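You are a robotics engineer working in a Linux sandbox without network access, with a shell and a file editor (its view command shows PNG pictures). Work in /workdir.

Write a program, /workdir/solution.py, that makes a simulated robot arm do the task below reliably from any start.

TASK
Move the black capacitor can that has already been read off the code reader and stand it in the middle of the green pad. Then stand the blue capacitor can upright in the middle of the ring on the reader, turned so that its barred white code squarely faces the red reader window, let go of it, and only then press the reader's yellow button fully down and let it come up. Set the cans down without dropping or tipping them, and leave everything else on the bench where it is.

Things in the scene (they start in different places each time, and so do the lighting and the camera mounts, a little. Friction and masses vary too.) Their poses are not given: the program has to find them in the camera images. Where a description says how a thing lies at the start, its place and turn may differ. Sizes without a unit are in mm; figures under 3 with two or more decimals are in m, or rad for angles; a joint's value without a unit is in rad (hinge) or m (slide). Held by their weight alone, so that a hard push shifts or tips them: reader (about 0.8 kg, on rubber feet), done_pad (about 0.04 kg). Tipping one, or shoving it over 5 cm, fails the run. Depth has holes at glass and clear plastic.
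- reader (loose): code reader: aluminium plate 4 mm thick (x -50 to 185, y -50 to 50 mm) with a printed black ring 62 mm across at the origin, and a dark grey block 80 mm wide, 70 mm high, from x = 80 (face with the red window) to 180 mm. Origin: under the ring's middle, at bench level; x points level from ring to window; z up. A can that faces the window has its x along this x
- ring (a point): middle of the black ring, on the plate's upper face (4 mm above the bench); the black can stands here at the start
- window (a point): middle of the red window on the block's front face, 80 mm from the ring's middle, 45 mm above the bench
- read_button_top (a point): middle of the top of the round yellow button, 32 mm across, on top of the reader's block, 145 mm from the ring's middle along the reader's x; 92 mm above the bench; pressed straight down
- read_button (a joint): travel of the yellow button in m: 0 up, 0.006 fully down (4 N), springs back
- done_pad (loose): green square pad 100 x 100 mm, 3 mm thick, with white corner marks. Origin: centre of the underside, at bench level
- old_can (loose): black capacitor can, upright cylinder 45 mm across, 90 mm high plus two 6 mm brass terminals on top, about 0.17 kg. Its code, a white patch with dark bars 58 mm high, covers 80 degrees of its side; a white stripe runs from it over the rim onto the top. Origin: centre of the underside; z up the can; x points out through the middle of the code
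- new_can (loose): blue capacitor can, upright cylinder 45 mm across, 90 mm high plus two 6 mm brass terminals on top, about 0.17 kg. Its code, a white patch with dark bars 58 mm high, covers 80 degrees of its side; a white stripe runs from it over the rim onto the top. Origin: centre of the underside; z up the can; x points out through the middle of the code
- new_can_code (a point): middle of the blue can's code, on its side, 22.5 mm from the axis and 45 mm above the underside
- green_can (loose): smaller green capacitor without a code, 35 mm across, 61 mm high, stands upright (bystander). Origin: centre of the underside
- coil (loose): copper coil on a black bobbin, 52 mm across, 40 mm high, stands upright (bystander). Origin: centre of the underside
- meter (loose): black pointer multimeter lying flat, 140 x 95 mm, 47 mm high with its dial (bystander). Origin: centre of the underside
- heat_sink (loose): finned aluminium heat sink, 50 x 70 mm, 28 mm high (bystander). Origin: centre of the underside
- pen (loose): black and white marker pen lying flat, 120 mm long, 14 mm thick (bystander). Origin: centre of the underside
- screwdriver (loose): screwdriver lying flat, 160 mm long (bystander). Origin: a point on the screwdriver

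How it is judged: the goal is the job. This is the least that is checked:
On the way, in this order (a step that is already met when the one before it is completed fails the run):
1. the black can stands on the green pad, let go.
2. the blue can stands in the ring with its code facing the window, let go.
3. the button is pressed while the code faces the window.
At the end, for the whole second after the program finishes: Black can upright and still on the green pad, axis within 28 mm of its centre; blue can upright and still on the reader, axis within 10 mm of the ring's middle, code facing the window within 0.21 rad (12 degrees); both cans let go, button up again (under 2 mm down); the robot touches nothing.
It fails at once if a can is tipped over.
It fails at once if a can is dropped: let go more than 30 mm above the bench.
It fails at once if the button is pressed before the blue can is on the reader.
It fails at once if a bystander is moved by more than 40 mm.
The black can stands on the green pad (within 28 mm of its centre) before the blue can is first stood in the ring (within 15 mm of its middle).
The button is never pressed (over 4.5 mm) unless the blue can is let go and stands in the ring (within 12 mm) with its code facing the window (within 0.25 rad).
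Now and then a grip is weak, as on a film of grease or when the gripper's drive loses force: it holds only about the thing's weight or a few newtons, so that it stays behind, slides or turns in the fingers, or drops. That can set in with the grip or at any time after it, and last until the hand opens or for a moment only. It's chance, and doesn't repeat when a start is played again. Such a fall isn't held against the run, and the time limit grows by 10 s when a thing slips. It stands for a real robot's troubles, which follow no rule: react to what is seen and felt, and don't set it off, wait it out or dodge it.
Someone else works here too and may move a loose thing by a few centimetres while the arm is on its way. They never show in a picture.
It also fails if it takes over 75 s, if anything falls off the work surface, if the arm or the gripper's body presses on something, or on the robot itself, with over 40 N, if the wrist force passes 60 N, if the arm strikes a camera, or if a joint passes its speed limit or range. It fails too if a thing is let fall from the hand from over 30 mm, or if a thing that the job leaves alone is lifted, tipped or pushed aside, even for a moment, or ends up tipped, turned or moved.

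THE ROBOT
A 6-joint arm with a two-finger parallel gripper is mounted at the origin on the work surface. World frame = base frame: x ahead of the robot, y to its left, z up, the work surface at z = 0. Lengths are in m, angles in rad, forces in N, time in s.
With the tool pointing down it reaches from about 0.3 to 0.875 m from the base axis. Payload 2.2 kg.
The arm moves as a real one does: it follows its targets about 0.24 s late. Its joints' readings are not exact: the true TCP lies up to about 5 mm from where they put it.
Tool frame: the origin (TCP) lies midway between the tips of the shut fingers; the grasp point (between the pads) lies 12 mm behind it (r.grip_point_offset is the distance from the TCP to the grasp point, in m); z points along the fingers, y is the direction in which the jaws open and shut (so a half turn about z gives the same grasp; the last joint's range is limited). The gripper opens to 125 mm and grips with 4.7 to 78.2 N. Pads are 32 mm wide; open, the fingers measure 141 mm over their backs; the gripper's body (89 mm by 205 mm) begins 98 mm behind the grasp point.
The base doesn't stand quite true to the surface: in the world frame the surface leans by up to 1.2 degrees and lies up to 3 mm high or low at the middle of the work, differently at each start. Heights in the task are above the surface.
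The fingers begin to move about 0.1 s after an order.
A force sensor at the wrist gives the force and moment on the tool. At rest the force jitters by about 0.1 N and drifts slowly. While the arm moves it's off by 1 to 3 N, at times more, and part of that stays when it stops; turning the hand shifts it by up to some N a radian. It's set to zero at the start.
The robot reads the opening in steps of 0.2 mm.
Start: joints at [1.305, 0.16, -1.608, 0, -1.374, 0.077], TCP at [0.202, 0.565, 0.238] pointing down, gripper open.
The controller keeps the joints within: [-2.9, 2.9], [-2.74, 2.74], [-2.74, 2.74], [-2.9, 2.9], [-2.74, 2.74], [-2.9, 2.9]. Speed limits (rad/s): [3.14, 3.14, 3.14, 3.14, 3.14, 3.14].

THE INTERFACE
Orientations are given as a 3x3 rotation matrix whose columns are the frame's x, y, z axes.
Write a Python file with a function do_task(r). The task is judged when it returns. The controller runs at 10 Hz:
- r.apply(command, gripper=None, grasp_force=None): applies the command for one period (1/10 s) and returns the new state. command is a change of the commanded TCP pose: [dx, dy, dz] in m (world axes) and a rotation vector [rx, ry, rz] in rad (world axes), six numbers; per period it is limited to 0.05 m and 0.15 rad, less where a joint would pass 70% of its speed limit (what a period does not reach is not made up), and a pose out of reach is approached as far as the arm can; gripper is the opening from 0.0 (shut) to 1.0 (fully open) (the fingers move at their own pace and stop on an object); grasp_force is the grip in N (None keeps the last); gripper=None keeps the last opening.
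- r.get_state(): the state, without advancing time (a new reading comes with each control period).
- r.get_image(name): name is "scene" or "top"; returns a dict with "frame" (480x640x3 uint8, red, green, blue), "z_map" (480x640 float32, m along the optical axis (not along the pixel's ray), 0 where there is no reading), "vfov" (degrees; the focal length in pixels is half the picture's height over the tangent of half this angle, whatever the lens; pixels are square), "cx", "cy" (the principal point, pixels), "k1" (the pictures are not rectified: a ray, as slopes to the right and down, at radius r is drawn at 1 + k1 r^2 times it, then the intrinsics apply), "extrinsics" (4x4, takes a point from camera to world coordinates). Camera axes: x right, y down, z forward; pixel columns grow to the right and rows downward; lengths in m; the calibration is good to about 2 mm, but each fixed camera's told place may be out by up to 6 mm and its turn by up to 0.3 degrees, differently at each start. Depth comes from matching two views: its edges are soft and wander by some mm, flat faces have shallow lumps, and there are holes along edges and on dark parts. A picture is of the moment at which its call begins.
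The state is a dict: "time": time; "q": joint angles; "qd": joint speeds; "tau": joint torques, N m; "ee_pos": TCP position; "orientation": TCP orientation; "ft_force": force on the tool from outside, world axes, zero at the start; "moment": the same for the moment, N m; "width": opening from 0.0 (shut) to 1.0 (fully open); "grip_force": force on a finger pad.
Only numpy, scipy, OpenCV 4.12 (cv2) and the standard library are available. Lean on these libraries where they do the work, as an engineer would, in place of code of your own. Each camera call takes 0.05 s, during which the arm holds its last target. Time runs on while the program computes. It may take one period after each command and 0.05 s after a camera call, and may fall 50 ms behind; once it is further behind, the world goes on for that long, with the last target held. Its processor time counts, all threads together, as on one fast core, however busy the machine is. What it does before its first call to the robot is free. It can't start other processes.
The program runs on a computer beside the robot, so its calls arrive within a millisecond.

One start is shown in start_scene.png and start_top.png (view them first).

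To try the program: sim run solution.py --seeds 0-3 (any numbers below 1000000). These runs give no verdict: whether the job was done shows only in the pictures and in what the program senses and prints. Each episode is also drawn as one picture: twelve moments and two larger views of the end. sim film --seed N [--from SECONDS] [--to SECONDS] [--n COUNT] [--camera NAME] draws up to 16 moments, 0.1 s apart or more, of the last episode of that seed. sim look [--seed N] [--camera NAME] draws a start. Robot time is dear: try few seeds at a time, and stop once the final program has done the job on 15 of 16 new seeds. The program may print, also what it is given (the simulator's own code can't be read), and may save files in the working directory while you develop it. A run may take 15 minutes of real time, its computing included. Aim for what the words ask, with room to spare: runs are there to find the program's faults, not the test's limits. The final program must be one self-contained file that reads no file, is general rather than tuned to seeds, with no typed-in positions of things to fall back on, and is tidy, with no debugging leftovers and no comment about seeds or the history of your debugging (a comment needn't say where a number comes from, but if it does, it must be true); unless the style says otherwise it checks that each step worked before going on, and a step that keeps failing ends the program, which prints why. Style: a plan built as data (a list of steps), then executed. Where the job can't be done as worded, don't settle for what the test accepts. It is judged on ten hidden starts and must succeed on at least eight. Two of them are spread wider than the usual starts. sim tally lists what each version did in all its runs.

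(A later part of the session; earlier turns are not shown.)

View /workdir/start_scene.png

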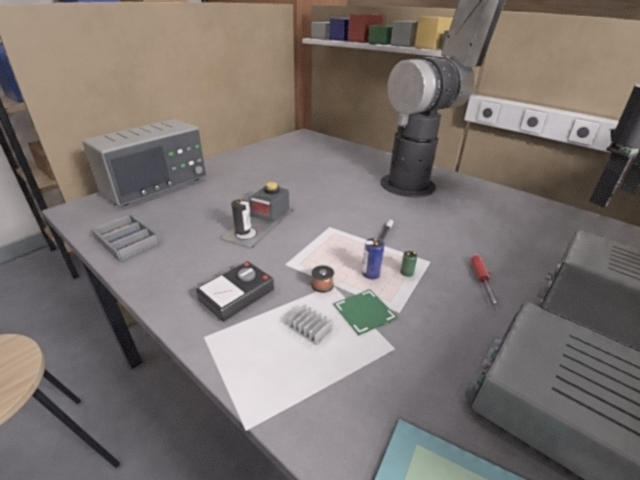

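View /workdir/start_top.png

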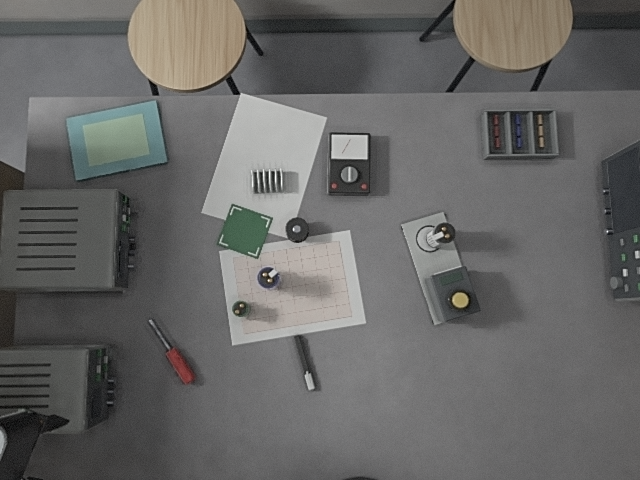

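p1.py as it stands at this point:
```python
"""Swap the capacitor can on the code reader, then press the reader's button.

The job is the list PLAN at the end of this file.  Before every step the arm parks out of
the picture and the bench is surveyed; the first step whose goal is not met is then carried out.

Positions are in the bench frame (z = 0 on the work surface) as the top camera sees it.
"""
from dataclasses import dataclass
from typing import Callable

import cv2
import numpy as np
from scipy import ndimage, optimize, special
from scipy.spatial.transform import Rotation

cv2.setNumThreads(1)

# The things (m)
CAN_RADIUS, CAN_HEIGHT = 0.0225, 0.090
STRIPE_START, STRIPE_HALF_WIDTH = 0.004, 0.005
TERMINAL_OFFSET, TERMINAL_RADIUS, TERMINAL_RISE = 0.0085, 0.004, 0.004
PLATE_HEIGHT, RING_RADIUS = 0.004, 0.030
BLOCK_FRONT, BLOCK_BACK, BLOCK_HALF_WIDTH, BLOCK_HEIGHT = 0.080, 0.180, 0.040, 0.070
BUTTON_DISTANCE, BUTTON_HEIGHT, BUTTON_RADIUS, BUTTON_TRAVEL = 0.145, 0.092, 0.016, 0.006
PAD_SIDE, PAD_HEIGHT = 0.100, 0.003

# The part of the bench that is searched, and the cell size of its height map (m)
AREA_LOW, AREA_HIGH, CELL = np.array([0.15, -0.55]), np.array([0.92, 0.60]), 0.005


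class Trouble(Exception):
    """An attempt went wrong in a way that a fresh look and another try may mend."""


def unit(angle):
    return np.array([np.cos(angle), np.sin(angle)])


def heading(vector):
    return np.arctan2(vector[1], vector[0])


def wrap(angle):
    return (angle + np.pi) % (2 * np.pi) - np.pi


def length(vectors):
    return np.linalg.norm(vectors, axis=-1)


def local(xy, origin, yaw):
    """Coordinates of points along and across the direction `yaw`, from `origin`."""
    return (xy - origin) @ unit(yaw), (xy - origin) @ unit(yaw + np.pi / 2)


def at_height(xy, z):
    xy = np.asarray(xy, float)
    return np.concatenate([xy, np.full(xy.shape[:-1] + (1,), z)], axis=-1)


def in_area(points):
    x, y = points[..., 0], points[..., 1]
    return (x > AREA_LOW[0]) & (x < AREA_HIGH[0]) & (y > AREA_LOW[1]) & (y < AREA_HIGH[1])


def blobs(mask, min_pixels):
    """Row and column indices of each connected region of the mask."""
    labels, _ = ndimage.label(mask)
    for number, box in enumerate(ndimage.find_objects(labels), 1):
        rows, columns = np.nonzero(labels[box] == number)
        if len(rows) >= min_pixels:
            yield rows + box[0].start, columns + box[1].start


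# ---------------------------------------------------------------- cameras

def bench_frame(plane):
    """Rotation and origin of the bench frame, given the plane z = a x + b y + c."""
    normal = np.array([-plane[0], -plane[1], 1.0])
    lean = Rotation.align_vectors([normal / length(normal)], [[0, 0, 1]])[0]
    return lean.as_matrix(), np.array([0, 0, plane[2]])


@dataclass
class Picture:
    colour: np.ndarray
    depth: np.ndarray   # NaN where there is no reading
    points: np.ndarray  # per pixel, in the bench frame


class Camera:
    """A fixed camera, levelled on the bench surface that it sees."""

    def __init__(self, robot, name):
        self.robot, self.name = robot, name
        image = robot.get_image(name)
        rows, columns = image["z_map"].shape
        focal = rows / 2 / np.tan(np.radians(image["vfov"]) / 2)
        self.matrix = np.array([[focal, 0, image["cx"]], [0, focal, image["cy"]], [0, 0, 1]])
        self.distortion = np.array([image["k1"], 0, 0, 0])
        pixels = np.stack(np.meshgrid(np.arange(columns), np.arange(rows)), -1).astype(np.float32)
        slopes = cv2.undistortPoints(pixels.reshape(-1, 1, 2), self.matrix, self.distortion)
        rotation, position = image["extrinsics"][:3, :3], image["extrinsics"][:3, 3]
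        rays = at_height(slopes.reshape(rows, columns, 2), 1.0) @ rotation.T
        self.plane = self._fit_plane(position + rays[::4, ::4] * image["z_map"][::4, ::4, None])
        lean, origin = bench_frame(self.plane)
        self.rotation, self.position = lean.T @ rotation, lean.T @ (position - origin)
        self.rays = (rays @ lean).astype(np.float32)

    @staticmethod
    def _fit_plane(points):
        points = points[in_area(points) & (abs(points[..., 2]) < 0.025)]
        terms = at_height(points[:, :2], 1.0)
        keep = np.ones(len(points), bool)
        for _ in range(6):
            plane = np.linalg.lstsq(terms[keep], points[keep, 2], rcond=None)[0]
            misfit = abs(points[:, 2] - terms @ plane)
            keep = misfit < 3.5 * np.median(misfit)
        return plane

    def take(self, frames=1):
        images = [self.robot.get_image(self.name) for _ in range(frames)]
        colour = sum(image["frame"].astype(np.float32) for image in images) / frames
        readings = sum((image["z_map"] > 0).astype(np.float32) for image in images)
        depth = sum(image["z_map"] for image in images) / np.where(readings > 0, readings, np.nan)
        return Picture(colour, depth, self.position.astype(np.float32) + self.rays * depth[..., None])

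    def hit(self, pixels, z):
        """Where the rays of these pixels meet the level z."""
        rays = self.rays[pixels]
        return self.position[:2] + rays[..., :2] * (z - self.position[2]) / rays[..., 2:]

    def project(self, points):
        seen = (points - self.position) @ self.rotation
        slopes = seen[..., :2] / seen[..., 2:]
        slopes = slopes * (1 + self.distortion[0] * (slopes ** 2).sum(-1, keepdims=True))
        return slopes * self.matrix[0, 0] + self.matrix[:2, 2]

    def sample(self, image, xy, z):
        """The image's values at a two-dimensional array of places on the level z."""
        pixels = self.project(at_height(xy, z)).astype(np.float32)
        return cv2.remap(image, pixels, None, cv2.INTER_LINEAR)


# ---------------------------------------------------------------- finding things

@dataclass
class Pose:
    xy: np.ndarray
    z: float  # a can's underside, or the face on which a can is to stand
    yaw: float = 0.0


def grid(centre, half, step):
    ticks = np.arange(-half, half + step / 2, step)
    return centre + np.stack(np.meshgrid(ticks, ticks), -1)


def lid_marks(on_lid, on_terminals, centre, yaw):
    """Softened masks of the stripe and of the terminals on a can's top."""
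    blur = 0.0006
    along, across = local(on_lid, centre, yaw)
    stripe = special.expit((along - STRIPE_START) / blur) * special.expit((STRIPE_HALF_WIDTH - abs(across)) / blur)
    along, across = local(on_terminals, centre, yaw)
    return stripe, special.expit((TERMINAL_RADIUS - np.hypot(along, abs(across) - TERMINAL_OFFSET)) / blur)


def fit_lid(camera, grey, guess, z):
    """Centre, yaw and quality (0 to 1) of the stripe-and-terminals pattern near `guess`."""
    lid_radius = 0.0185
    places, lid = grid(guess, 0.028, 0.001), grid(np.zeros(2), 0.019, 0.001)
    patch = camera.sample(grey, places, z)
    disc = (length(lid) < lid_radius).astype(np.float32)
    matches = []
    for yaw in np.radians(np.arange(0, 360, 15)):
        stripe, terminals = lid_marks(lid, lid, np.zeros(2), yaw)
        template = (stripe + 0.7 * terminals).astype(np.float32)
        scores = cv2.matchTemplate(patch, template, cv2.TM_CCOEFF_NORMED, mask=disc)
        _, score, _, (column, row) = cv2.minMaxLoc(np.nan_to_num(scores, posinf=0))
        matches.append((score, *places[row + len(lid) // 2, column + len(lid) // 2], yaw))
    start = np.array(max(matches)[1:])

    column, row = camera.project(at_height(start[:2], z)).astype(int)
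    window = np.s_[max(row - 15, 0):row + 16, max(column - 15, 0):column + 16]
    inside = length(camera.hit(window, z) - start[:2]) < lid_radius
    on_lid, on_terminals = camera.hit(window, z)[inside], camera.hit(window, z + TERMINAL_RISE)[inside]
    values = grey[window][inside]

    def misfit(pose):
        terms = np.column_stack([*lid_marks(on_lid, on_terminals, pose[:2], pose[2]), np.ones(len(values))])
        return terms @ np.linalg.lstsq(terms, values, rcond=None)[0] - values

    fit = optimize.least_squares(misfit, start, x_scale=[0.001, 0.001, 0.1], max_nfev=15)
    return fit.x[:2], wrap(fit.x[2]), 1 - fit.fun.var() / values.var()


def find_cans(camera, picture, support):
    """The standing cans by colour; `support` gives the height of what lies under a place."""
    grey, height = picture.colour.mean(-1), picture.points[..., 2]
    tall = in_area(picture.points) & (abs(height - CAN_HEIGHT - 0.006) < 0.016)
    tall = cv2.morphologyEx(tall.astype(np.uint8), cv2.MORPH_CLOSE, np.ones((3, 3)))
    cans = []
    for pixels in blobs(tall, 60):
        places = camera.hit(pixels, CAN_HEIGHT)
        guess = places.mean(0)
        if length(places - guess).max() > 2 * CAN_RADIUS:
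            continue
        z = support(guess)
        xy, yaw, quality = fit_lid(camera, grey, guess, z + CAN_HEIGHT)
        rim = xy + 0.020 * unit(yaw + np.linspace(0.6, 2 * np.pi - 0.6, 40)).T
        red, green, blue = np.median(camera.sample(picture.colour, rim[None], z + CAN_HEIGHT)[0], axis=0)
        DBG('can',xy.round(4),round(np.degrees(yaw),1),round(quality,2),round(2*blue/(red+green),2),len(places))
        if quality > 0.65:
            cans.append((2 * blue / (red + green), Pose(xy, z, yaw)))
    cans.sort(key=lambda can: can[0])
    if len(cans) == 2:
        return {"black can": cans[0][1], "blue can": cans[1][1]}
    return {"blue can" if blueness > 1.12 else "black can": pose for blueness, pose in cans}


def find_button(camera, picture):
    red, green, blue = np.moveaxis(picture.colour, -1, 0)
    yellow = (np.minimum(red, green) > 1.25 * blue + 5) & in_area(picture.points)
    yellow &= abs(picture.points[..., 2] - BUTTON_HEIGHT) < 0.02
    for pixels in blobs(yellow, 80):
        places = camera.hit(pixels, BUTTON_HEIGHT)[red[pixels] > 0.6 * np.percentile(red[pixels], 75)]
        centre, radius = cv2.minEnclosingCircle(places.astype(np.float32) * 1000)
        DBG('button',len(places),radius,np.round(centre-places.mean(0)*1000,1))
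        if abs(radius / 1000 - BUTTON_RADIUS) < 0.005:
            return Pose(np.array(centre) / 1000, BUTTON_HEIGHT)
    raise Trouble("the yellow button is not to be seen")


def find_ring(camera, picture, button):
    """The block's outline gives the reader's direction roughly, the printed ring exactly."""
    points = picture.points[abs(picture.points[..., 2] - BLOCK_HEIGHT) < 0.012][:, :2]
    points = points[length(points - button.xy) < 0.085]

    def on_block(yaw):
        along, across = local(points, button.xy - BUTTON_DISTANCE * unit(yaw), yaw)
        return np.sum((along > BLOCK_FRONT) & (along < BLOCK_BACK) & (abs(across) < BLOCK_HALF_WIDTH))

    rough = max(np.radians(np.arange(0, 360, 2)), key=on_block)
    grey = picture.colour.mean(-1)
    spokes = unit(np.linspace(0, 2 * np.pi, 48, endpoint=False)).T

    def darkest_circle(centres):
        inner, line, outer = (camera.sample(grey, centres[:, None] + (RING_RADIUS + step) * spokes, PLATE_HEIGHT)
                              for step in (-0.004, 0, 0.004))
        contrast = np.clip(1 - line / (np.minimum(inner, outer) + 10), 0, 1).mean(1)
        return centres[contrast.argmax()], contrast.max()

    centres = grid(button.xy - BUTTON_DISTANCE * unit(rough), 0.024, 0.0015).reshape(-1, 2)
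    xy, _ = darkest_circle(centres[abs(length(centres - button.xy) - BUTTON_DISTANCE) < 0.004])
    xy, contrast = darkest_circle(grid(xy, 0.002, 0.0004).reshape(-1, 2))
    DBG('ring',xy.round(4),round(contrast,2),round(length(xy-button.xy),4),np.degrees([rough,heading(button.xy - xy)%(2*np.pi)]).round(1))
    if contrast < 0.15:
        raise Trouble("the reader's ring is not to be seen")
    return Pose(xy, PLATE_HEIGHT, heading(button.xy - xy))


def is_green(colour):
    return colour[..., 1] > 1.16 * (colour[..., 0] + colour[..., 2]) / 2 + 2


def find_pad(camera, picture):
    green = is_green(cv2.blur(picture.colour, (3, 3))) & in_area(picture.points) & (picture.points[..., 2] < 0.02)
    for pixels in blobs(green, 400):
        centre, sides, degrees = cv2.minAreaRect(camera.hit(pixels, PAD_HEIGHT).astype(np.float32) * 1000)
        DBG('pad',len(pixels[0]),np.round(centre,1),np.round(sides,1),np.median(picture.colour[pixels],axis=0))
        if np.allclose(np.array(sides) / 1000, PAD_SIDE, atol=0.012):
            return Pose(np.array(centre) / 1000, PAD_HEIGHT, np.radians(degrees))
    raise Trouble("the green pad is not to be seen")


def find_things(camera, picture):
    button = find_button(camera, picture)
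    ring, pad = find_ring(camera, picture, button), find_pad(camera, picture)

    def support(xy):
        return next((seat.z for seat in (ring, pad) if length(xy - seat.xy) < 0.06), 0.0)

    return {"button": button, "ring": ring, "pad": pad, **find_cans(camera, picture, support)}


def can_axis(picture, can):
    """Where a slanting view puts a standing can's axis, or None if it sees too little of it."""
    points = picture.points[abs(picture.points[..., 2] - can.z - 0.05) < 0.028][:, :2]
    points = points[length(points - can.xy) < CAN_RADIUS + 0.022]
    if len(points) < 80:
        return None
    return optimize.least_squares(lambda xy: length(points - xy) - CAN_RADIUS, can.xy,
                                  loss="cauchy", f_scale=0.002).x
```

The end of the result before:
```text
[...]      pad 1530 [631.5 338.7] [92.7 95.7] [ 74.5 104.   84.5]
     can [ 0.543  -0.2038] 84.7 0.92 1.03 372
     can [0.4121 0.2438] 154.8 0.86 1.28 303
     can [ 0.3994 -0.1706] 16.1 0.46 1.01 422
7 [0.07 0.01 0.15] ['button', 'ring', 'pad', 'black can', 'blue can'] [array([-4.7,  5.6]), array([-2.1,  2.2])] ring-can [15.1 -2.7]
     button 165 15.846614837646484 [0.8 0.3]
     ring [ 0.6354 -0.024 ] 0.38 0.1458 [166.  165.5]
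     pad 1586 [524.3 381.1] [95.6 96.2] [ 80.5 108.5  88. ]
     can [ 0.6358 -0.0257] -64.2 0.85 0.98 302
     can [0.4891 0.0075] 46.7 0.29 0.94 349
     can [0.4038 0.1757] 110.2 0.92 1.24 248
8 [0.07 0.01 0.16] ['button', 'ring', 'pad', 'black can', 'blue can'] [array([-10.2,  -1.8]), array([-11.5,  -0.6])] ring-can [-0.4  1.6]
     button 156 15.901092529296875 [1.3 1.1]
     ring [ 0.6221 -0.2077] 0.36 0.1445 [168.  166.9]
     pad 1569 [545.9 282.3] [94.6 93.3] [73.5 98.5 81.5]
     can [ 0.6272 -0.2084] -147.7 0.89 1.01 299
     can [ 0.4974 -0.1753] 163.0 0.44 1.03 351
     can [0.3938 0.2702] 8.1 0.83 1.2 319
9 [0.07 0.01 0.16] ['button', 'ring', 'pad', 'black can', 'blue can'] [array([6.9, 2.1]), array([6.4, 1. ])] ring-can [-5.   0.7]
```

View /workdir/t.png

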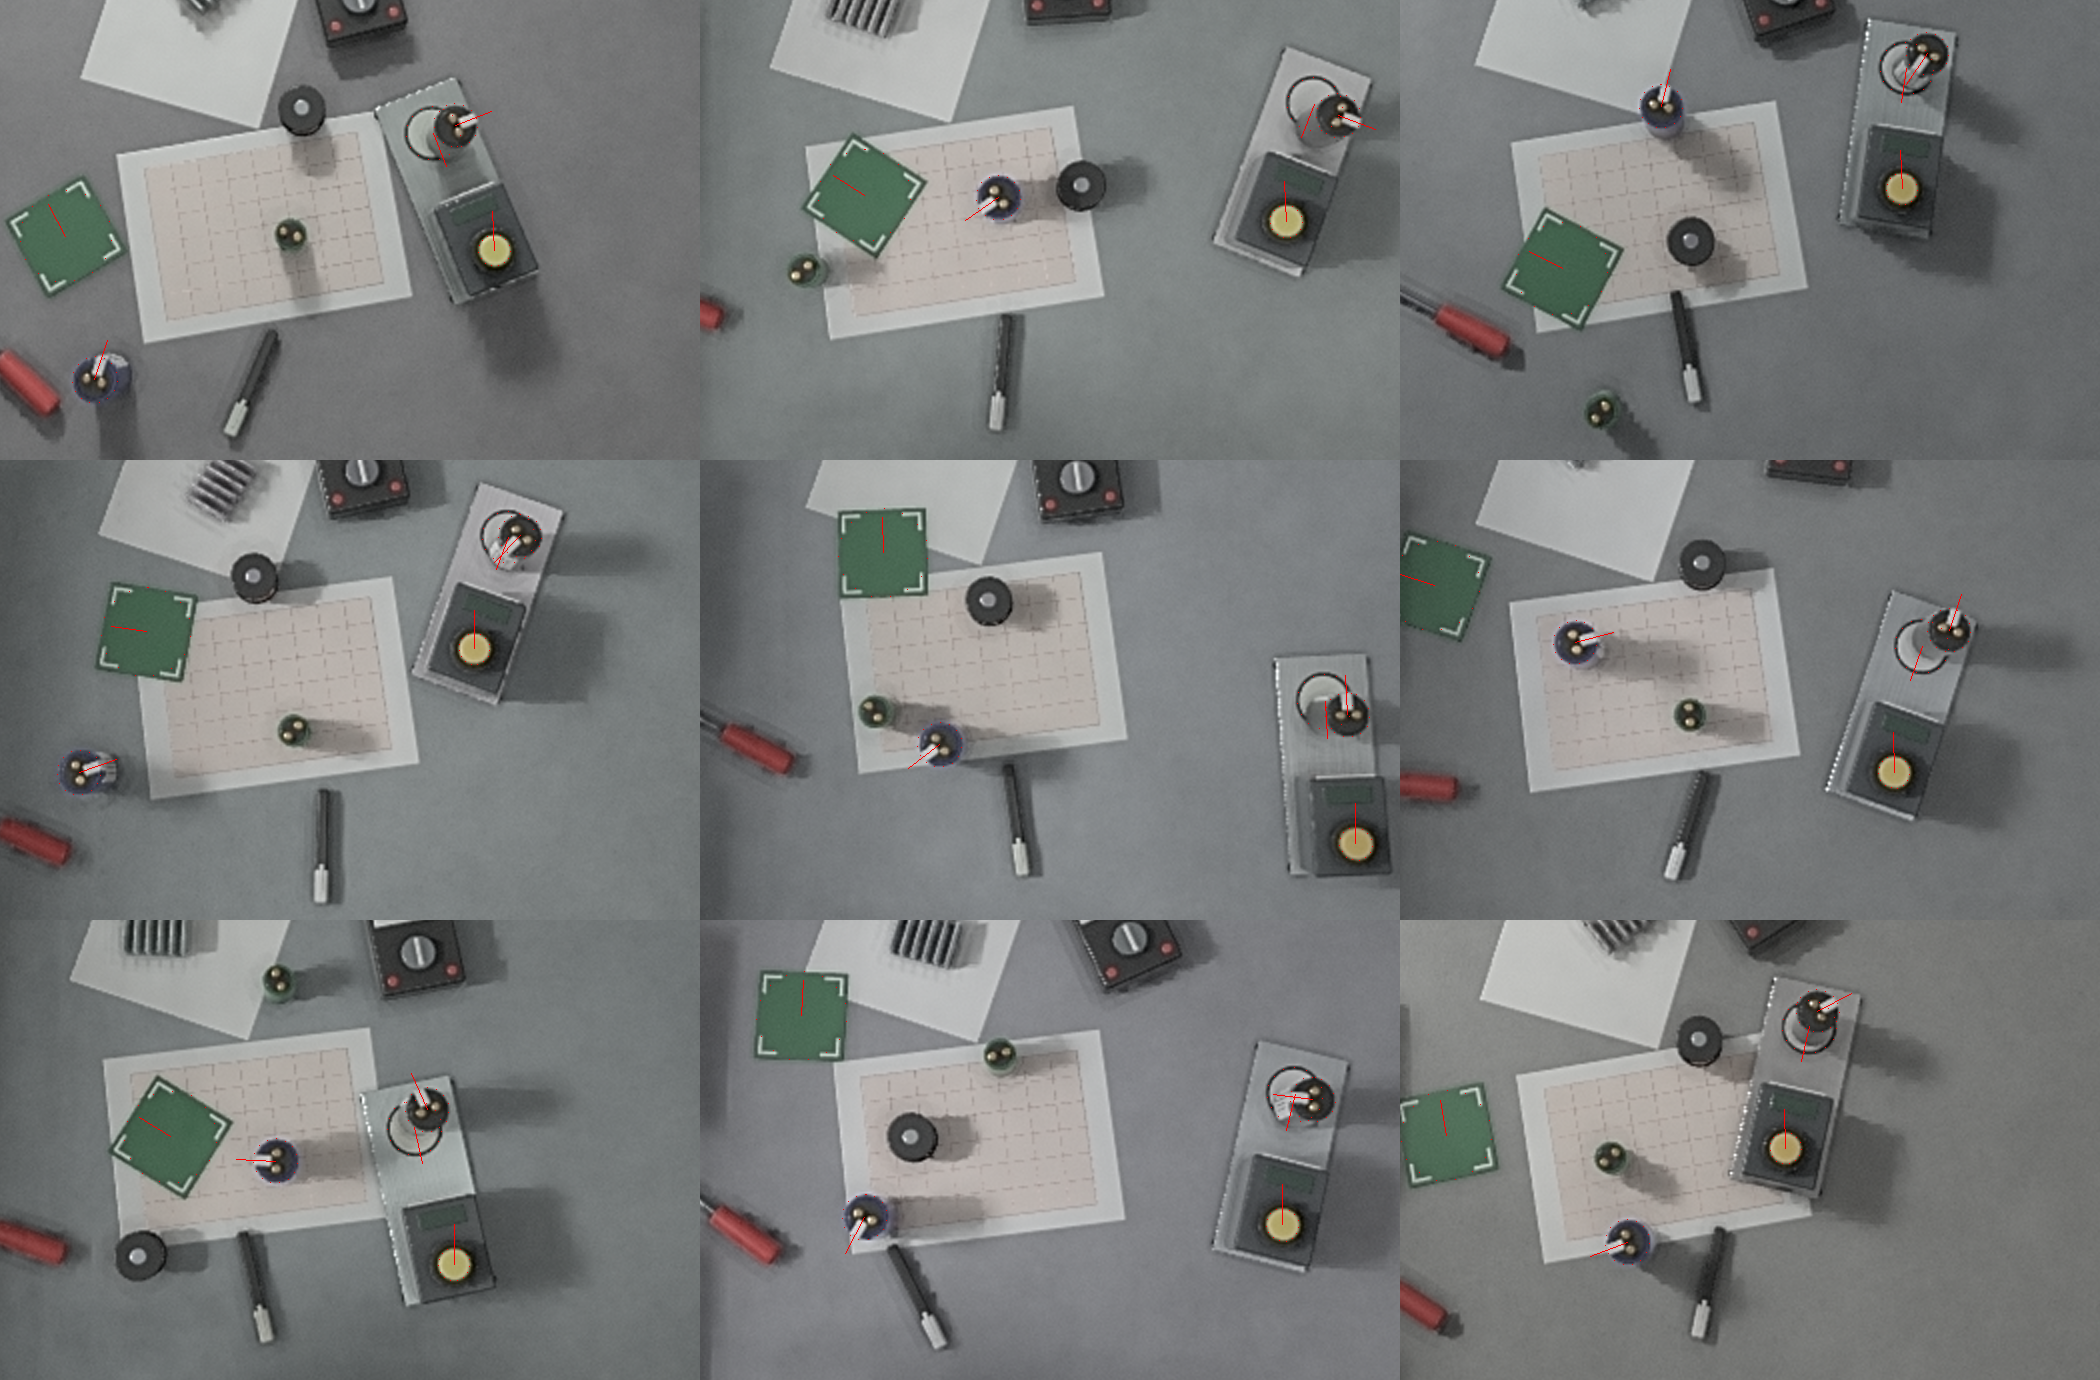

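```bash
cd /workdir; python3 - <<'E'
s=open('p1.py').read()
s=s.replace("def find_cans(camera, picture, support):","def find_cans(camera, picture, button, support):")
s=s.replace("if length(places - guess).max() > 2 * CAN_RADIUS:","if length(places - guess).max() > 2 * CAN_RADIUS or length(guess - button.xy) < 0.03:")
s=s.replace("find_cans(camera, picture, support)}","find_cans(camera, picture, button, support)}")
s=s.replace("> 1.16 * (colour","> 1.13 * (colour")
s='\n'.join(l for l in s.split('\n') if 'DBG(' not in l)
s=s.replace('''# The part of the bench''','''# The hand and its moves (m, rad, s, N)
FULL_OPENING, PICK_OPENING, RELEASE_OPENING = 0.125, 0.088, 0.070
FINGER_HALF_WIDTH, FINGER_THICKNESS = 0.016, 0.008
GRIP_HEIGHT, GRIP_FORCE = 0.050, 20.0  # just above the can's centre of mass
CARRY_CLEARANCE, HOVER_HEIGHT = 0.022, 0.140
PARKING = [np.array([0.19, 0.46, 0.21]), np.array([0.19, -0.42, 0.21])]  # out of the top camera's way
WRIST_RANGE, PERIOD = 2.65, 0.1
BUMP_FORCE, TOUCH_FORCE, PRESS_FORCE = 10.0, 3.5, 9.0

# The part of the bench''')
open('p1.py','w').write(s)
E
cat > p2.py <<'E'


# ---------------------------------------------------------------- surveying and watching

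@dataclass
class Survey:
    things: dict
    top: Picture
    scene: Picture

    def __getitem__(self, name):
        if name not in self.things:
            raise Trouble(f"the {name} is not to be seen standing on the bench")
        return self.things[name]

    def obstacles(self, apart_from):
        """Points on everything that rises from the bench, but for the named can and the arm."""
        points = self.top.points
        height = cv2.medianBlur(np.nan_to_num(points[..., 2]), 3)
        ignored = height > 0.125
        if apart_from in self.things:
            ignored |= (length(points[..., :2] - self[apart_from].xy) < CAN_RADIUS + 0.003) & (height > 0.03)
        ignored = cv2.dilate(ignored.astype(np.uint8), np.ones((7, 7))) > 0
        return points[in_area(points) & (height > 0.010) & ~ignored]


class Watch:
    """Tells from the scene camera whether a thing still is where a survey found it."""

    def __init__(self, survey, name):
        self.name = "reader" if name in ("ring", "button") else name
        points, pose = survey.scene.points, survey["ring" if name == "button" else name]
        along, across = local(points[..., :2], pose.xy, pose.yaw)
        height = points[..., 2]
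        if self.name == "pad":
            mask = is_green(survey.scene.colour) & (np.hypot(along, across) < 0.08) & (height < 0.012)
        elif self.name == "reader":
            mask = (abs(along - 0.130) < 0.058) & (abs(across) < 0.048) & (height > 0.02) & (height < 0.11)
        else:
            mask = (np.hypot(along, across) < CAN_RADIUS + 0.008) & (height > 0.02) & (height < 0.11)
        self.pixels = np.nonzero(cv2.erode(mask.astype(np.uint8), np.ones((3, 3))))
        self.depth = survey.scene.depth[self.pixels]

    def check(self, picture):
        """Pixels that have come nearer are merely hidden; those that show something else count."""
        change = picture.depth[self.pixels] - self.depth
        in_sight, gone = change > -0.012, change > 0.012
        if self.name == "pad":
            gone = in_sight & ~is_green(picture.colour[self.pixels])
        LOG('watch', self.name, gone.sum(), in_sight.sum(), len(gone))
        if gone.sum() > 12 + 0.08 * in_sight.sum():
            raise Moved(f"the {self.name} has been moved")


# ---------------------------------------------------------------- the arm

def ramp(periods):
    """Progress from 0 to 1, at most 1 / periods at a time, with a soft start and stop."""
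    rates = np.convolve(np.ones(max(int(np.ceil(periods)), 1)), [1, 2, 1])
    return np.cumsum(rates) / rates.sum()


def wrist_angle(xy, yaw):
    """Roughly the last joint's angle with the hand pointing down at this place and yaw."""
    return heading(xy) + 0.1 - yaw


class Arm:
    """Moves the TCP in the bench frame, the hand square to the bench.

    Yaw is the direction of the tool's x axis (along the pads) and is not wrapped.
    `offset` is the place that the top camera gives a point less the place that the arm gives it.
    """

    def __init__(self, robot, plane, offset):
        self.robot, self.offset = robot, offset
        self.lean, self.origin = bench_frame(plane)
        self.state = robot.get_state()
        self.sent = self.state["ee_pos"], self.state["orientation"]
        self.target = self.position
        self.yaw = self.state["q"][0] - self.state["q"][5]

    @property
    def position(self):
        return self.lean.T @ (self.state["ee_pos"] - self.origin) + at_height(self.offset, 0)

    @property
    def opening(self):
        return self.state["width"] * FULL_OPENING

    @property
    def force(self):
        return self.lean.T @ self.state["ft_force"]

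    def step(self, target, yaw, **gripper):
        position = self.lean @ (target - at_height(self.offset, 0)) + self.origin
        orientation = self.lean @ Rotation.from_euler("xz", [np.pi, yaw]).as_matrix()
        turn = Rotation.from_matrix(orientation @ self.sent[1].T).as_rotvec()
        self.state = self.robot.apply(np.concatenate([position - self.sent[0], turn]), **gripper)
        self.sent, self.target, self.yaw = (position, orientation), np.array(target), yaw

    def hold(self, periods=1, **gripper):
        for _ in range(periods):
            self.step(self.target, self.yaw, **gripper)

    def settle(self, tolerance=0.0012):
        """Wait for the arm to arrive; should it come to rest short of the target, make that up."""
        for waited in range(25):
            turn = Rotation.from_matrix(self.sent[1] @ self.state["orientation"].T).magnitude()
            if length(self.position - self.target) < tolerance and turn < 8 * tolerance:
                return
            before = self.state
            self.hold()
            still = length(self.state["ee_pos"] - before["ee_pos"]) < 0.0004 and abs(self.state["qd"]).max() < 0.015
            if still and waited % 3 == 2 and waited > 3:
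                self.sent = self.state["ee_pos"], self.state["orientation"]
        raise Trouble("the arm does not reach its target")

    def follow(self, places, yaws, watch=None):
        """Go through one pose each period; `watch` may raise Trouble, and so does a bump."""
        free = self.force
        for place, yaw in zip(places, np.broadcast_to(yaws, len(places))):
            self.step(place, yaw)
            if length(self.force - free) > BUMP_FORCE:
                self.back_off()
                raise Trouble("the hand bumped into something")
            if watch:
                watch()

    def back_off(self):
        """Take back the part of the move that the arm has not made yet."""
        for _ in range(2):
            lead = self.position - self.target
            self.step(self.target + lead * min(1, 0.045 / (length(lead) + 1e-9)), self.yaw)

    def line(self, target, speed, yaw=None, watch=None):
        shift, turn = target - self.target, 0 if yaw is None else yaw - self.yaw
        progress = ramp(max(length(shift) / speed, abs(turn) / 1.4) / PERIOD)
        self.follow(self.target + np.outer(progress, shift), self.yaw + progress * turn, watch)

    def vertical(self, z, speed, watch=None):
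        self.line(at_height(self.target[:2], z), speed, watch=watch)

    def swing(self, target, yaw):
        """A quick move above everything, in an arc round the base."""
        if yaw is None:
            yaw = self.yaw + np.clip(0, *(wrist_angle(target, self.yaw) + np.array([-1.5, 1.5])))
        start, end = (np.array([length(p[:2]), heading(p), p[2], w])
                      for p, w in ((self.target, self.yaw), (target, yaw)))
        out, around, up, turn = end - start
        distance = length([out, around * max(start[0], end[0]), up])
        progress = ramp(max(distance / 0.46, abs(turn) / 1.4, abs(turn - around) / 1.9) / PERIOD)
        radius, bearing, z, yaws = (start + np.outer(progress, end - start)).T
        for place, yaw in zip(np.column_stack([(radius * unit(bearing)).T, z]), yaws):
            self.step(place, yaw)

    def touch_down(self, lowest, free, force, speed):
        """Creep down until the upward force exceeds `free` by `force`; False if it never does."""
        for z in [*np.arange(self.target[2], lowest, -speed * PERIOD)[1:], lowest, lowest, lowest]:
            self.step(at_height(self.target[:2], z), self.yaw)
            if self.force[2] - free > force:
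                return True
        return False

    def free_force(self):
        readings = [self.force[2]]
        self.hold()
        return np.mean(readings + [self.force[2]])

    def start_fingers(self, opening):
        self.hold(gripper=opening / FULL_OPENING, grasp_force=GRIP_FORCE)

    def move_fingers(self, opening):
        """Open or shut the fingers and wait until they stop."""
        self.start_fingers(opening)
        self.hold()
        for _ in range(15):
            before = self.opening
            self.hold()
            if abs(self.opening - before) < 0.0005 or abs(self.opening - opening) < 0.002:
                return


# ---------------------------------------------------------------- planning a carry

def finger_room(obstacles, xy, yaw, opening, tip_height):
    """Distance from the open fingers to the nearest thing that reaches up to them."""
    along, across = local(obstacles[obstacles[:, 2] > tip_height - 0.010, :2], xy, yaw)
    gaps = np.hypot(np.maximum(abs(along) - FINGER_HALF_WIDTH, 0),
                    np.maximum(abs(across) - opening / 2 - FINGER_THICKNESS, 0))
    return gaps.min(initial=1.0)


def plan_route(obstacles, start, end):
    """A curve that leads round tall things, and the height of the can's underside along it.

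    The can is carried low, so that it stays upright if it slides out of the fingers.
    """
    def cells(xy):
        index = np.clip(((xy - AREA_LOW) / CELL).astype(int), 0, np.array(heights.shape) - 1)
        return index[..., 0], index[..., 1]

    def tallest_within(radius):
        size = 2 * round(radius / CELL) + 1
        return cv2.dilate(heights, cv2.getStructuringElement(cv2.MORPH_ELLIPSE, (size, size)))[cells(curves)]

    heights = np.full(((AREA_HIGH - AREA_LOW) / CELL).astype(int), PLATE_HEIGHT, np.float32)
    np.maximum.at(heights, cells(obstacles[:, :2]), obstacles[:, 2])
    chord, t = end - start, np.linspace(0, 1, 60)
    bows = grid(np.zeros(2), 0.6, 0.075).reshape(-1, 2) @ [3 * t * (1 - t) ** 2, 3 * t ** 2 * (1 - t)]
    curves = start + t[:, None] * chord + bows[..., None] * np.array([-chord[1], chord[0]])
    near_ends = np.minimum(length(curves - start), length(curves - end)) < 0.04
    floors = np.where(near_ends, tallest_within(0.040), tallest_within(0.055)).max(1)
    reach = length(curves)
    costs = (length(np.diff(curves, axis=1)).sum(1) + 5 * floors + 4 * tallest_within(0.080).mean(1)
             + 10 * np.maximum(np.maximum(0.33 - reach, reach - 0.80), 0).max(1))
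    best = costs.argmin()
    return curves[best], floors[best] + CARRY_CLEARANCE


def plan_yaws(obstacles, can, seat, turns):
    """Hand yaws for picking, carrying and placing; the first and last differ by one of `turns`.

    On the way the jaws face the direction of travel, so that a pad pushes the can along.
    """
    chord = seat.xy - can.xy
    options = []
    for pick in heading(can.xy) + np.radians(np.arange(-180, 180, 7.5)):
        if abs(wrist_angle(can.xy, pick)) > WRIST_RANGE:
            continue
        pick_room = finger_room(obstacles, can.xy, pick, PICK_OPENING, can.z + GRIP_HEIGHT - 0.012)
        for place in pick + np.array(turns):
            if abs(wrist_angle(seat.xy, place)) > WRIST_RANGE:
                continue
            place_room = finger_room(obstacles, seat.xy, place, RELEASE_OPENING, seat.z + GRIP_HEIGHT - 0.012)
            crowding = max(0.025 - pick_room, 0) + max(0.020 - place_room, 0)
            for facing in heading(chord) + np.pi * np.arange(-2.5, 3):
                carry = np.clip(pick, facing - 0.2, facing + 0.2) if length(chord) > 0.08 else pick
                if max(abs(wrist_angle(end.xy, carry)) for end in (can, seat)) < WRIST_RANGE:
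                    turning = abs(carry - pick) + abs(place - carry) + 0.4 * (carry != pick)
                    options.append((300 * crowding + turning + 0.1 * abs(wrist_angle(can.xy, pick)), pick, carry, place))
    return min(options)[1:]


# ---------------------------------------------------------------- the job

class Job:
    def __init__(self, robot):
        self.top, self.scene = Camera(robot, "top"), Camera(robot, "scene")
        self.pad_offset = robot.grip_point_offset
        self.survey = self.take_survey()
        self.arm = Arm(robot, (self.top.plane + self.scene.plane) / 2, self.align_cameras())
        self.offset_variance = 0.005 ** 2 * np.eye(2)
        self.pressed = False

    # Looking

    def take_survey(self):
        top, scene = self.top.take(frames=2), self.scene.take(frames=2)
        return Survey(find_things(self.top, top), top, scene)

    def align_cameras(self):
        """Shift the scene camera to agree with the top one; the truth is taken to lie midway."""
        cans = [pose for name, pose in self.survey.things.items() if name.endswith("can")]
        shifts = [can.xy - axis for can in cans if (axis := can_axis(self.survey.scene, can)) is not None]
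        shift = np.mean(shifts, axis=0) if shifts else np.zeros(2)
        self.scene.position[:2] += shift
        self.survey.scene.points[..., :2] += shift
        return shift / 2

    def look(self, parking=None):
        """Rise, park on the nearer side and survey the bench."""
        arm = self.arm
        if arm.target[2] < HOVER_HEIGHT - 0.001:
            arm.vertical(HOVER_HEIGHT, 0.25)
            arm.hold()
        arm.swing(min(PARKING, key=lambda place: length(place - arm.target)), None)
        arm.hold(2)
        self.survey = self.take_survey()

    def watcher(self, *names):
        watches = [Watch(self.survey, name) for name in names]

        def watch():
            picture = self.scene.take()
            for one in watches:
                one.check(picture)
            return picture
        return watch

    def learn_offset(self, grasp, release, can):
        """Kalman update of the camera-to-arm offset from where a can was left.

        The jaws centre a can only across the pads; along them it keeps the error of the grasp.
        So a can that was turned on the way shows both components of the offset.
        """
        kept = np.outer(unit(release.yaw), unit(grasp.yaw))
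        surprise = can.xy - release.xy - kept @ grasp.xy
        LOG('surprise', (surprise*1e3).round(1), 'offset', (self.arm.offset*1e3).round(1))
        if length(surprise) > 0.020:
            return
        effect = np.eye(2) - kept
        variance = self.offset_variance
        gain = variance @ effect.T @ np.linalg.inv(effect @ variance @ effect.T + 0.001 ** 2 * np.eye(2))
        self.arm.offset = self.arm.offset + gain @ surprise
        self.arm.target = self.arm.target + at_height(gain @ surprise, 0)
        self.offset_variance = (np.eye(2) - gain @ effect) @ variance + 0.002 ** 2 * np.eye(2)

    # Moving a can

    def pick(self, name, yaw):
        """Shut the fingers on the can; returns where it stood relative to the hand."""
        arm, can, watch = self.arm, self.survey[name], self.watcher(name)
        arm.start_fingers(PICK_OPENING)
        arm.swing(at_height(can.xy, HOVER_HEIGHT), yaw)
        arm.settle(0.003)
        watch()
        arm.vertical(can.z + GRIP_HEIGHT - self.pad_offset, 0.20, watch)
        arm.settle()
        watch()
        grasp = Pose(can.xy - arm.position[:2], can.z, yaw)
        arm.move_fingers(0.0)
        LOG('grip', arm.opening, arm.state['grip_force'])
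        if abs(arm.opening - 2 * CAN_RADIUS) > 0.004:
            arm.move_fingers(PICK_OPENING)
            raise Trouble(f"the fingers did not shut squarely on the {name}")
        return grasp

    def tip_height(self, underside):
        """TCP height that puts the held can's underside at this height."""
        return underside + GRIP_HEIGHT - self.pad_offset

    def check_held(self):
        if self.arm.opening < 2 * CAN_RADIUS - 0.008:
            raise Slipped("the can has slipped out of the fingers")

    def carry(self, route, underside, seat_name, carry_yaw, place_yaw):
        arm, watch_seat = self.arm, self.watcher(seat_name)

        def watch():
            self.check_held()
            picture = watch_seat()

        z = self.tip_height(underside)
        arm.vertical(z, 0.12, self.check_held)
        arm.settle(0.003)
        watch()
        if abs(carry_yaw - arm.yaw) > 0.01:
            arm.line(arm.target, 0.1, carry_yaw, self.check_held)
        covered = np.concatenate([[0], np.cumsum(length(np.diff(route, axis=0)))])
        stops = ramp(covered[-1] / 0.030) * covered[-1]
        arm.follow(at_height(np.column_stack([np.interp(stops, covered, axis) for axis in route.T]), z), carry_yaw, watch)
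        arm.line(arm.target, 0.1, place_yaw, self.check_held)
        arm.settle(0.002)
        watch()

    def set_down(self, floor):
        """Lower the can until it is felt to stand, and let go; returns the hand's pose then."""
        arm, z = self.arm, self.tip_height(floor)
        free = arm.free_force()
        if arm.target[2] > z + 0.035:
            arm.vertical(z + 0.022, 0.12)
        touched = (arm.touch_down(z + 0.006, free, TOUCH_FORCE, 0.04)
                   or arm.touch_down(z - 0.007, free, TOUCH_FORCE, 0.012))
        LOG('touch', touched, round((arm.position[2]-z)*1e3,1), arm.force[2]-free)
        if touched:
            arm.step(at_height(arm.target[:2], arm.position[2]), arm.yaw)
        arm.hold()
        release = Pose(arm.position[:2], floor, arm.yaw)
        arm.move_fingers(RELEASE_OPENING)
        return release

    def transfer(self, name, seat_name, facing):
        can, seat = self.survey[name], self.survey[seat_name]
        obstacles = self.survey.obstacles(apart_from=name)
        turn = wrap(seat.yaw - can.yaw)
        turns = [turn, turn - np.copysign(2 * np.pi, turn)] if facing else [np.pi / 2, -np.pi / 2]
        pick_yaw, carry_yaw, place_yaw = plan_yaws(obstacles, can, seat, turns)
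        route, underside = plan_route(obstacles, can.xy, seat.xy)
        LOG('plan', name, can, seat, np.round([pick_yaw, carry_yaw, place_yaw],2), round(underside,3))
        grasp = self.pick(name, pick_yaw)
        self.carry(route, underside, seat_name, carry_yaw, place_yaw)
        release = self.set_down(seat.z)
        self.look()
        self.learn_offset(grasp, release, self.survey[name])

    def stands_on(self, name, seat_name, within, facing):
        can, seat = self.survey[name], self.survey[seat_name]
        LOG('stands', name, (can.xy-seat.xy).round(4), np.degrees(wrap(can.yaw-seat.yaw)).round(1))
        return length(can.xy - seat.xy) < within and (not facing or abs(wrap(can.yaw - seat.yaw)) < facing)

    # The button

    def press(self):
        arm, button, watch = self.arm, self.survey["button"], self.watcher("button", "blue can")
        across_reader = wrap(self.survey["ring"].yaw + np.pi)
        arm.start_fingers(0.0)
        arm.swing(at_height(button.xy, HOVER_HEIGHT), across_reader)
        arm.vertical(button.z + 0.012, 0.10)
        arm.settle()
        watch()
        free = arm.free_force()
        bottomed = arm.touch_down(button.z - BUTTON_TRAVEL - 0.012, free, PRESS_FORCE, 0.012)
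        LOG('press', bottomed, arm.position[2])
        arm.hold(1)
        self.pressed = bottomed
        self.look()


@dataclass
class Step:
    goal: str
    met: Callable[[Job], bool]
    act: Callable[[Job], None]


def stand(can, seat, within, facing=None):
    """The step that stands a can on a seat, to `within` m and, if given, `facing` rad."""
    return Step(f"stand the {can} in the middle of the {seat}",
                lambda job: job.stands_on(can, seat, within, facing),
                lambda job: job.transfer(can, seat, facing))


PLAN = [
    stand("black can", "pad", within=0.012),
    stand("blue can", "ring", within=0.005, facing=0.09),
    Step("press the button", lambda job: job.pressed, Job.press),
]
MAX_TRIES = 4


def do_task(r):
    job = Job(r)
    tries = {step.goal: 0 for step in PLAN}
    while step := next((step for step in PLAN if not step.met(job)), None):
        if tries[step.goal] == MAX_TRIES:
            print(f"Giving up: could not {step.goal} in {MAX_TRIES} tries.")
            return
        tries[step.goal] += 1
        print(f"{job.arm.state['time']:.1f} s: {step.goal}")
        try:
            step.act(job)
        except Trouble as trouble:
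            print(f"  {trouble}")
            job.look()
    print(f"{job.arm.state['time']:.1f} s: done")
E
python3 - <<'E'
s=open('p1.py').read()
s=s.replace('''def unit(angle):''','''class Moved(Trouble):
    """Something is no longer where it was seen."""


class Slipped(Trouble):
    """The can has slid in the fingers, or out of them."""


def unit(angle):''',1)
open('work.py','w').write(s+open('p2.py').read())
E
cat > harness.txt <<'E'


_real=do_task
_L=[];_R=[None]
def LOG(*a):
    t=_R[0].get_state()['time']
    _L.append((t,)+a)
    if a[0] not in('watch','under','block'): print(f'    [{t:.1f}]',*a)
class _W:
    def __init__(s,r): s.r=r;s.grip_point_offset=r.grip_point_offset;s.S=[];s.I=[]
    def get_state(s): return s.r.get_state()
    def apply(s,c,**k):
        st=s.r.apply(c,**k);s.S.append((st,np.array(c),k));return st
    def get_image(s,n):
        st=s.r.get_state();im=s.r.get_image(n);s.I.append((n,st,im));return im
def do_task(r):
    import pickle,os,traceback
    _R[0]=r;w=_W(r)
    try: _real(w)
    except Exception: traceback.print_exc();print(traceback.format_exc())
    finally:
        tag='%d'%(abs(w.I[0][2]['extrinsics'][0,3]*1e7)%100000)
        print('log',tag)
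        pickle.dump((w.S,w.I,_L),open(f'logs/{tag}.pkl','wb'))
E
mkdir -p logs; cat work.py harness.txt > dev.py; sim run dev.py --seeds 0-1
```

```text
seed 0: stopped at 46.29 s: the program stopped with an error, or used up its computing time (46.29 s, 0.44 s of it while the program computed)
  peaks (forces smoothed over 0.04 s; joint_speed as a share of its limit): {'wrist_N': 18.42, 'joint_speed': 0.5}
  printed:
    Traceback (most recent call last):
      File "/workdir/dev.py", line 776, in do_task
        pickle.dump((w.S,w.I,_L),open(f'logs/{tag}.pkl','wb'))
        ~~~~~~~~~~~^^^^^^^^^^^^^^^^^^^^^^^^^^^^^^^^^^^^^^^^^^^
    OSError: [Errno 27] File too large
        [0.4] stands black can [ 0.0695 -0.4921] -168.2
    0.4 s: stand the black can in the middle of the pad
        [0.5] plan black can Pose(xy=array([ 0.60277834, -0.25339319]), z=0.004, yaw=np.float64(-1.9527256951472598)) Pose(xy=array([0.5333078 , 0.23868344]), z=0.003, yaw=np.float64(0.9835286266467737)) [-0.4  -0.06  1.17] 0.056
        [6.4] grip 0.04459373000639795 19.999743103981018
        [14.7] touch True -1.0 7.209739908992518
        [17.5] surprise [ 0.9 -0.2] offset [5.5 2.7]
        [17.5] stands black can [ 0.0018 -0.0005] -73.4
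        [17.5] stands blue can [-0.1083  0.3452] -32.3
    17.3 s: stand the blue can in the middle of the ring
        [17.6] plan blue can Pose(xy=array([0.52209962, 0.09183619]), z=0.0, yaw=np.float64(2.1784477498618884)) Pose(xy=array([ 0.63041533, -0.25332116]), z=0.004, yaw=np.float64(2.741791009537354)) [-0.61  0.1  -0.05] 0.067
        [21.7] grip 0.04459373000639795 20.000494122505188
      the can has slipped out of the fingers
        [25.1] stands black can [ 0.0018 -0.0005] -73.5
        [25.1] stands blue can [-0.1078  0.3443] -66.6
    24.9 s: stand the blue can in the middle of the ring
        [25.2] plan blue can Pose(xy=array([0.52264983, 0.0909469 ]), z=0.0, yaw=np.float64(1.5785964456559798)) Pose(xy=array([ 0.63041533, -0.25332116]), z=0.004, yaw=np.float64(2.741791009537354)) [-0.74  0.1   0.42] 0.067
        [29.2] grip 0.04442978246960972 20.000104755163193
        [36.4] touch True 2.6 5.789563213531213
        [39.5] surprise [-3.  -2.5] offset [6.7 3.2]
        [39.5] stands black can [ 0.0018 -0.0005] -73.4
        [39.5] stands blue can [-0.0028 -0.0026] 1.9
    39.3 s: press the button
        [43.6] press True 0.08859323131492439
      the hand bumped into something
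        [46.3] stands black can [ 0.0018 -0.0005] -73.6
        [46.3] stands blue can [-0.0028 -0.0022] 2.5
    46.1 s: done
    log 39584
seed 1: stopped at 38.71 s: the program stopped with an error, or used up its computing time (38.71 s, 0.41 s of it while the program computed)
  peaks (forces smoothed over 0.04 s; joint_speed as a share of its limit): {'wrist_N': 22.98, 'joint_speed': 0.59}
  printed:
    Traceback (most recent call last):
      File "/workdir/dev.py", line 776, in do_task
        pickle.dump((w.S,w.I,_L),open(f'logs/{tag}.pkl','wb'))
        ~~~~~~~~~~~^^^^^^^^^^^^^^^^^^^^^^^^^^^^^^^^^^^^^^^^^^^
    OSError: [Errno 27] File too large
        [0.4] stands black can [ 0.1004 -0.4217] -99.5
    0.4 s: stand the black can in the middle of the pad
        [0.5] plan black can Pose(xy=array([ 0.5886019 , -0.05570793]), z=0.004, yaw=np.float64(-1.2265075624832562)) Pose(xy=array([0.48819006, 0.36596252]), z=0.003, yaw=np.float64(0.5108674674281478)) [ 0.04  0.04 -1.53] 0.067
        [5.8] grip 0.04459373000639795 19.999994648822256
        [13.4] touch True -0.8 9.07578233436384
        [16.3] surprise [-1.9  1. ] offset [-1.6  5.4]
        [16.3] stands black can [-0.0015  0.0011] 165.2
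        [16.3] stands blue can [-0.2557  0.3552] 141.5
    16.0 s: stand the blue can in the middle of the ring
        [16.4] plan blue can Pose(xy=array([0.33854284, 0.3147433 ]), z=0.0, yaw=np.float64(-0.3172378681764556)) Pose(xy=array([ 0.59428519, -0.04047104]), z=0.004, yaw=np.float64(-2.787307677883475)) [ 1.01  0.82 -1.46] 0.067
        [20.1] grip 0.04442978246960972 19.999999590218067
        [28.6] touch True 2.9 5.010779362266719
        [32.0] surprise [-0.4  1.1] offset [-3.4  8. ]
        [32.0] stands black can [-0.0016  0.0012] 164.9
        [32.0] stands blue can [-0.0009  0.0009] 0.6
    31.7 s: press the button
        [36.0] press True 0.09280230774585968
      the hand bumped into something
        [38.7] stands black can [-0.0016  0.0013] 164.0
        [38.7] stands blue can [-0.0007  0.0008] 0.7
    38.5 s: done
    log 64720
seed 0 drawn, picture: /workdir/pics/film_13_0.png
seed 1 drawn, picture: /workdir/pics/film_13_1.png
2 run
```

View /workdir/pics/film_13_0.png

```bash
cd /workdir; ls -la logs; sim film --seed 0 --from 21 --to 24 --n 16 --camera scene; sim tally
```

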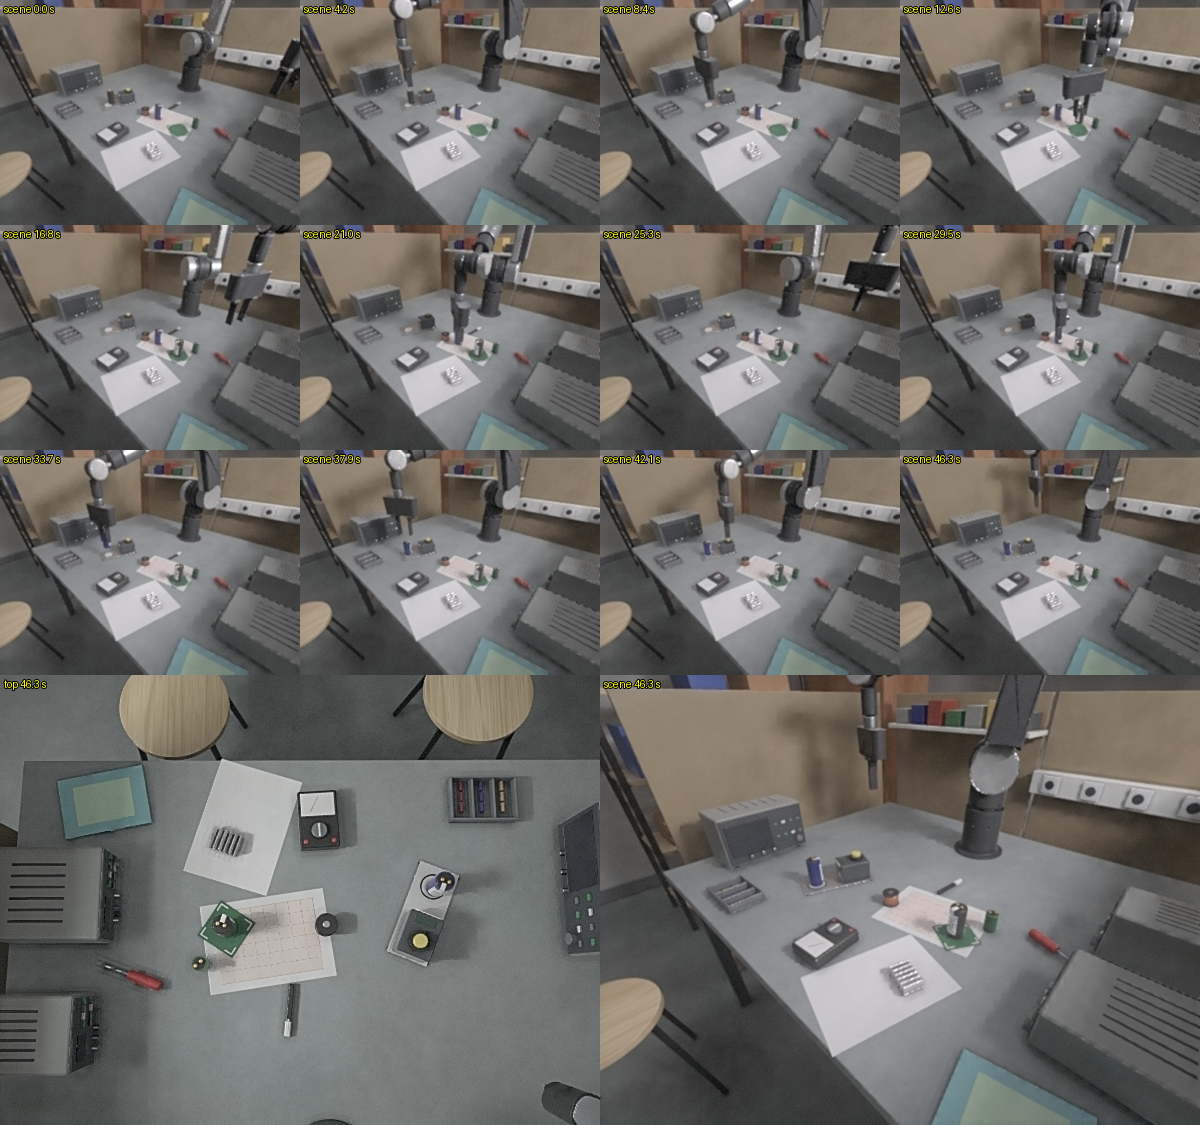

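```text
total 131080
drwxr-xr-x 2 agent agent     4096 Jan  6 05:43 .
drwxr-xr-x 5 agent agent     4096 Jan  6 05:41 ..
-rw-r--r-- 1 agent agent 67108864 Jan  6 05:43 39584.pkl
-rw-r--r-- 1 agent agent 67108864 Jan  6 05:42 64720.pkl
picture: /workdir/pics/part_0_0.png
version 1, cap.py: 10 runs, on seeds 0-9; peak wrist force 1 N, highest fall 0 mm, largest shift of a thing to be left alone 0 mm
version 2, mot.py: 1 runs, on seeds 0; peak wrist force 3 N, highest fall 0 mm, largest shift of a thing to be left alone 0 mm
version 3, dev.py: 2 runs, on seeds 0-1; peak wrist force 23 N, highest fall 0 mm, largest shift of a thing to be left alone 0 mm
The program as it stands hasn't run.
```

View /workdir/pics/part_0_0.png

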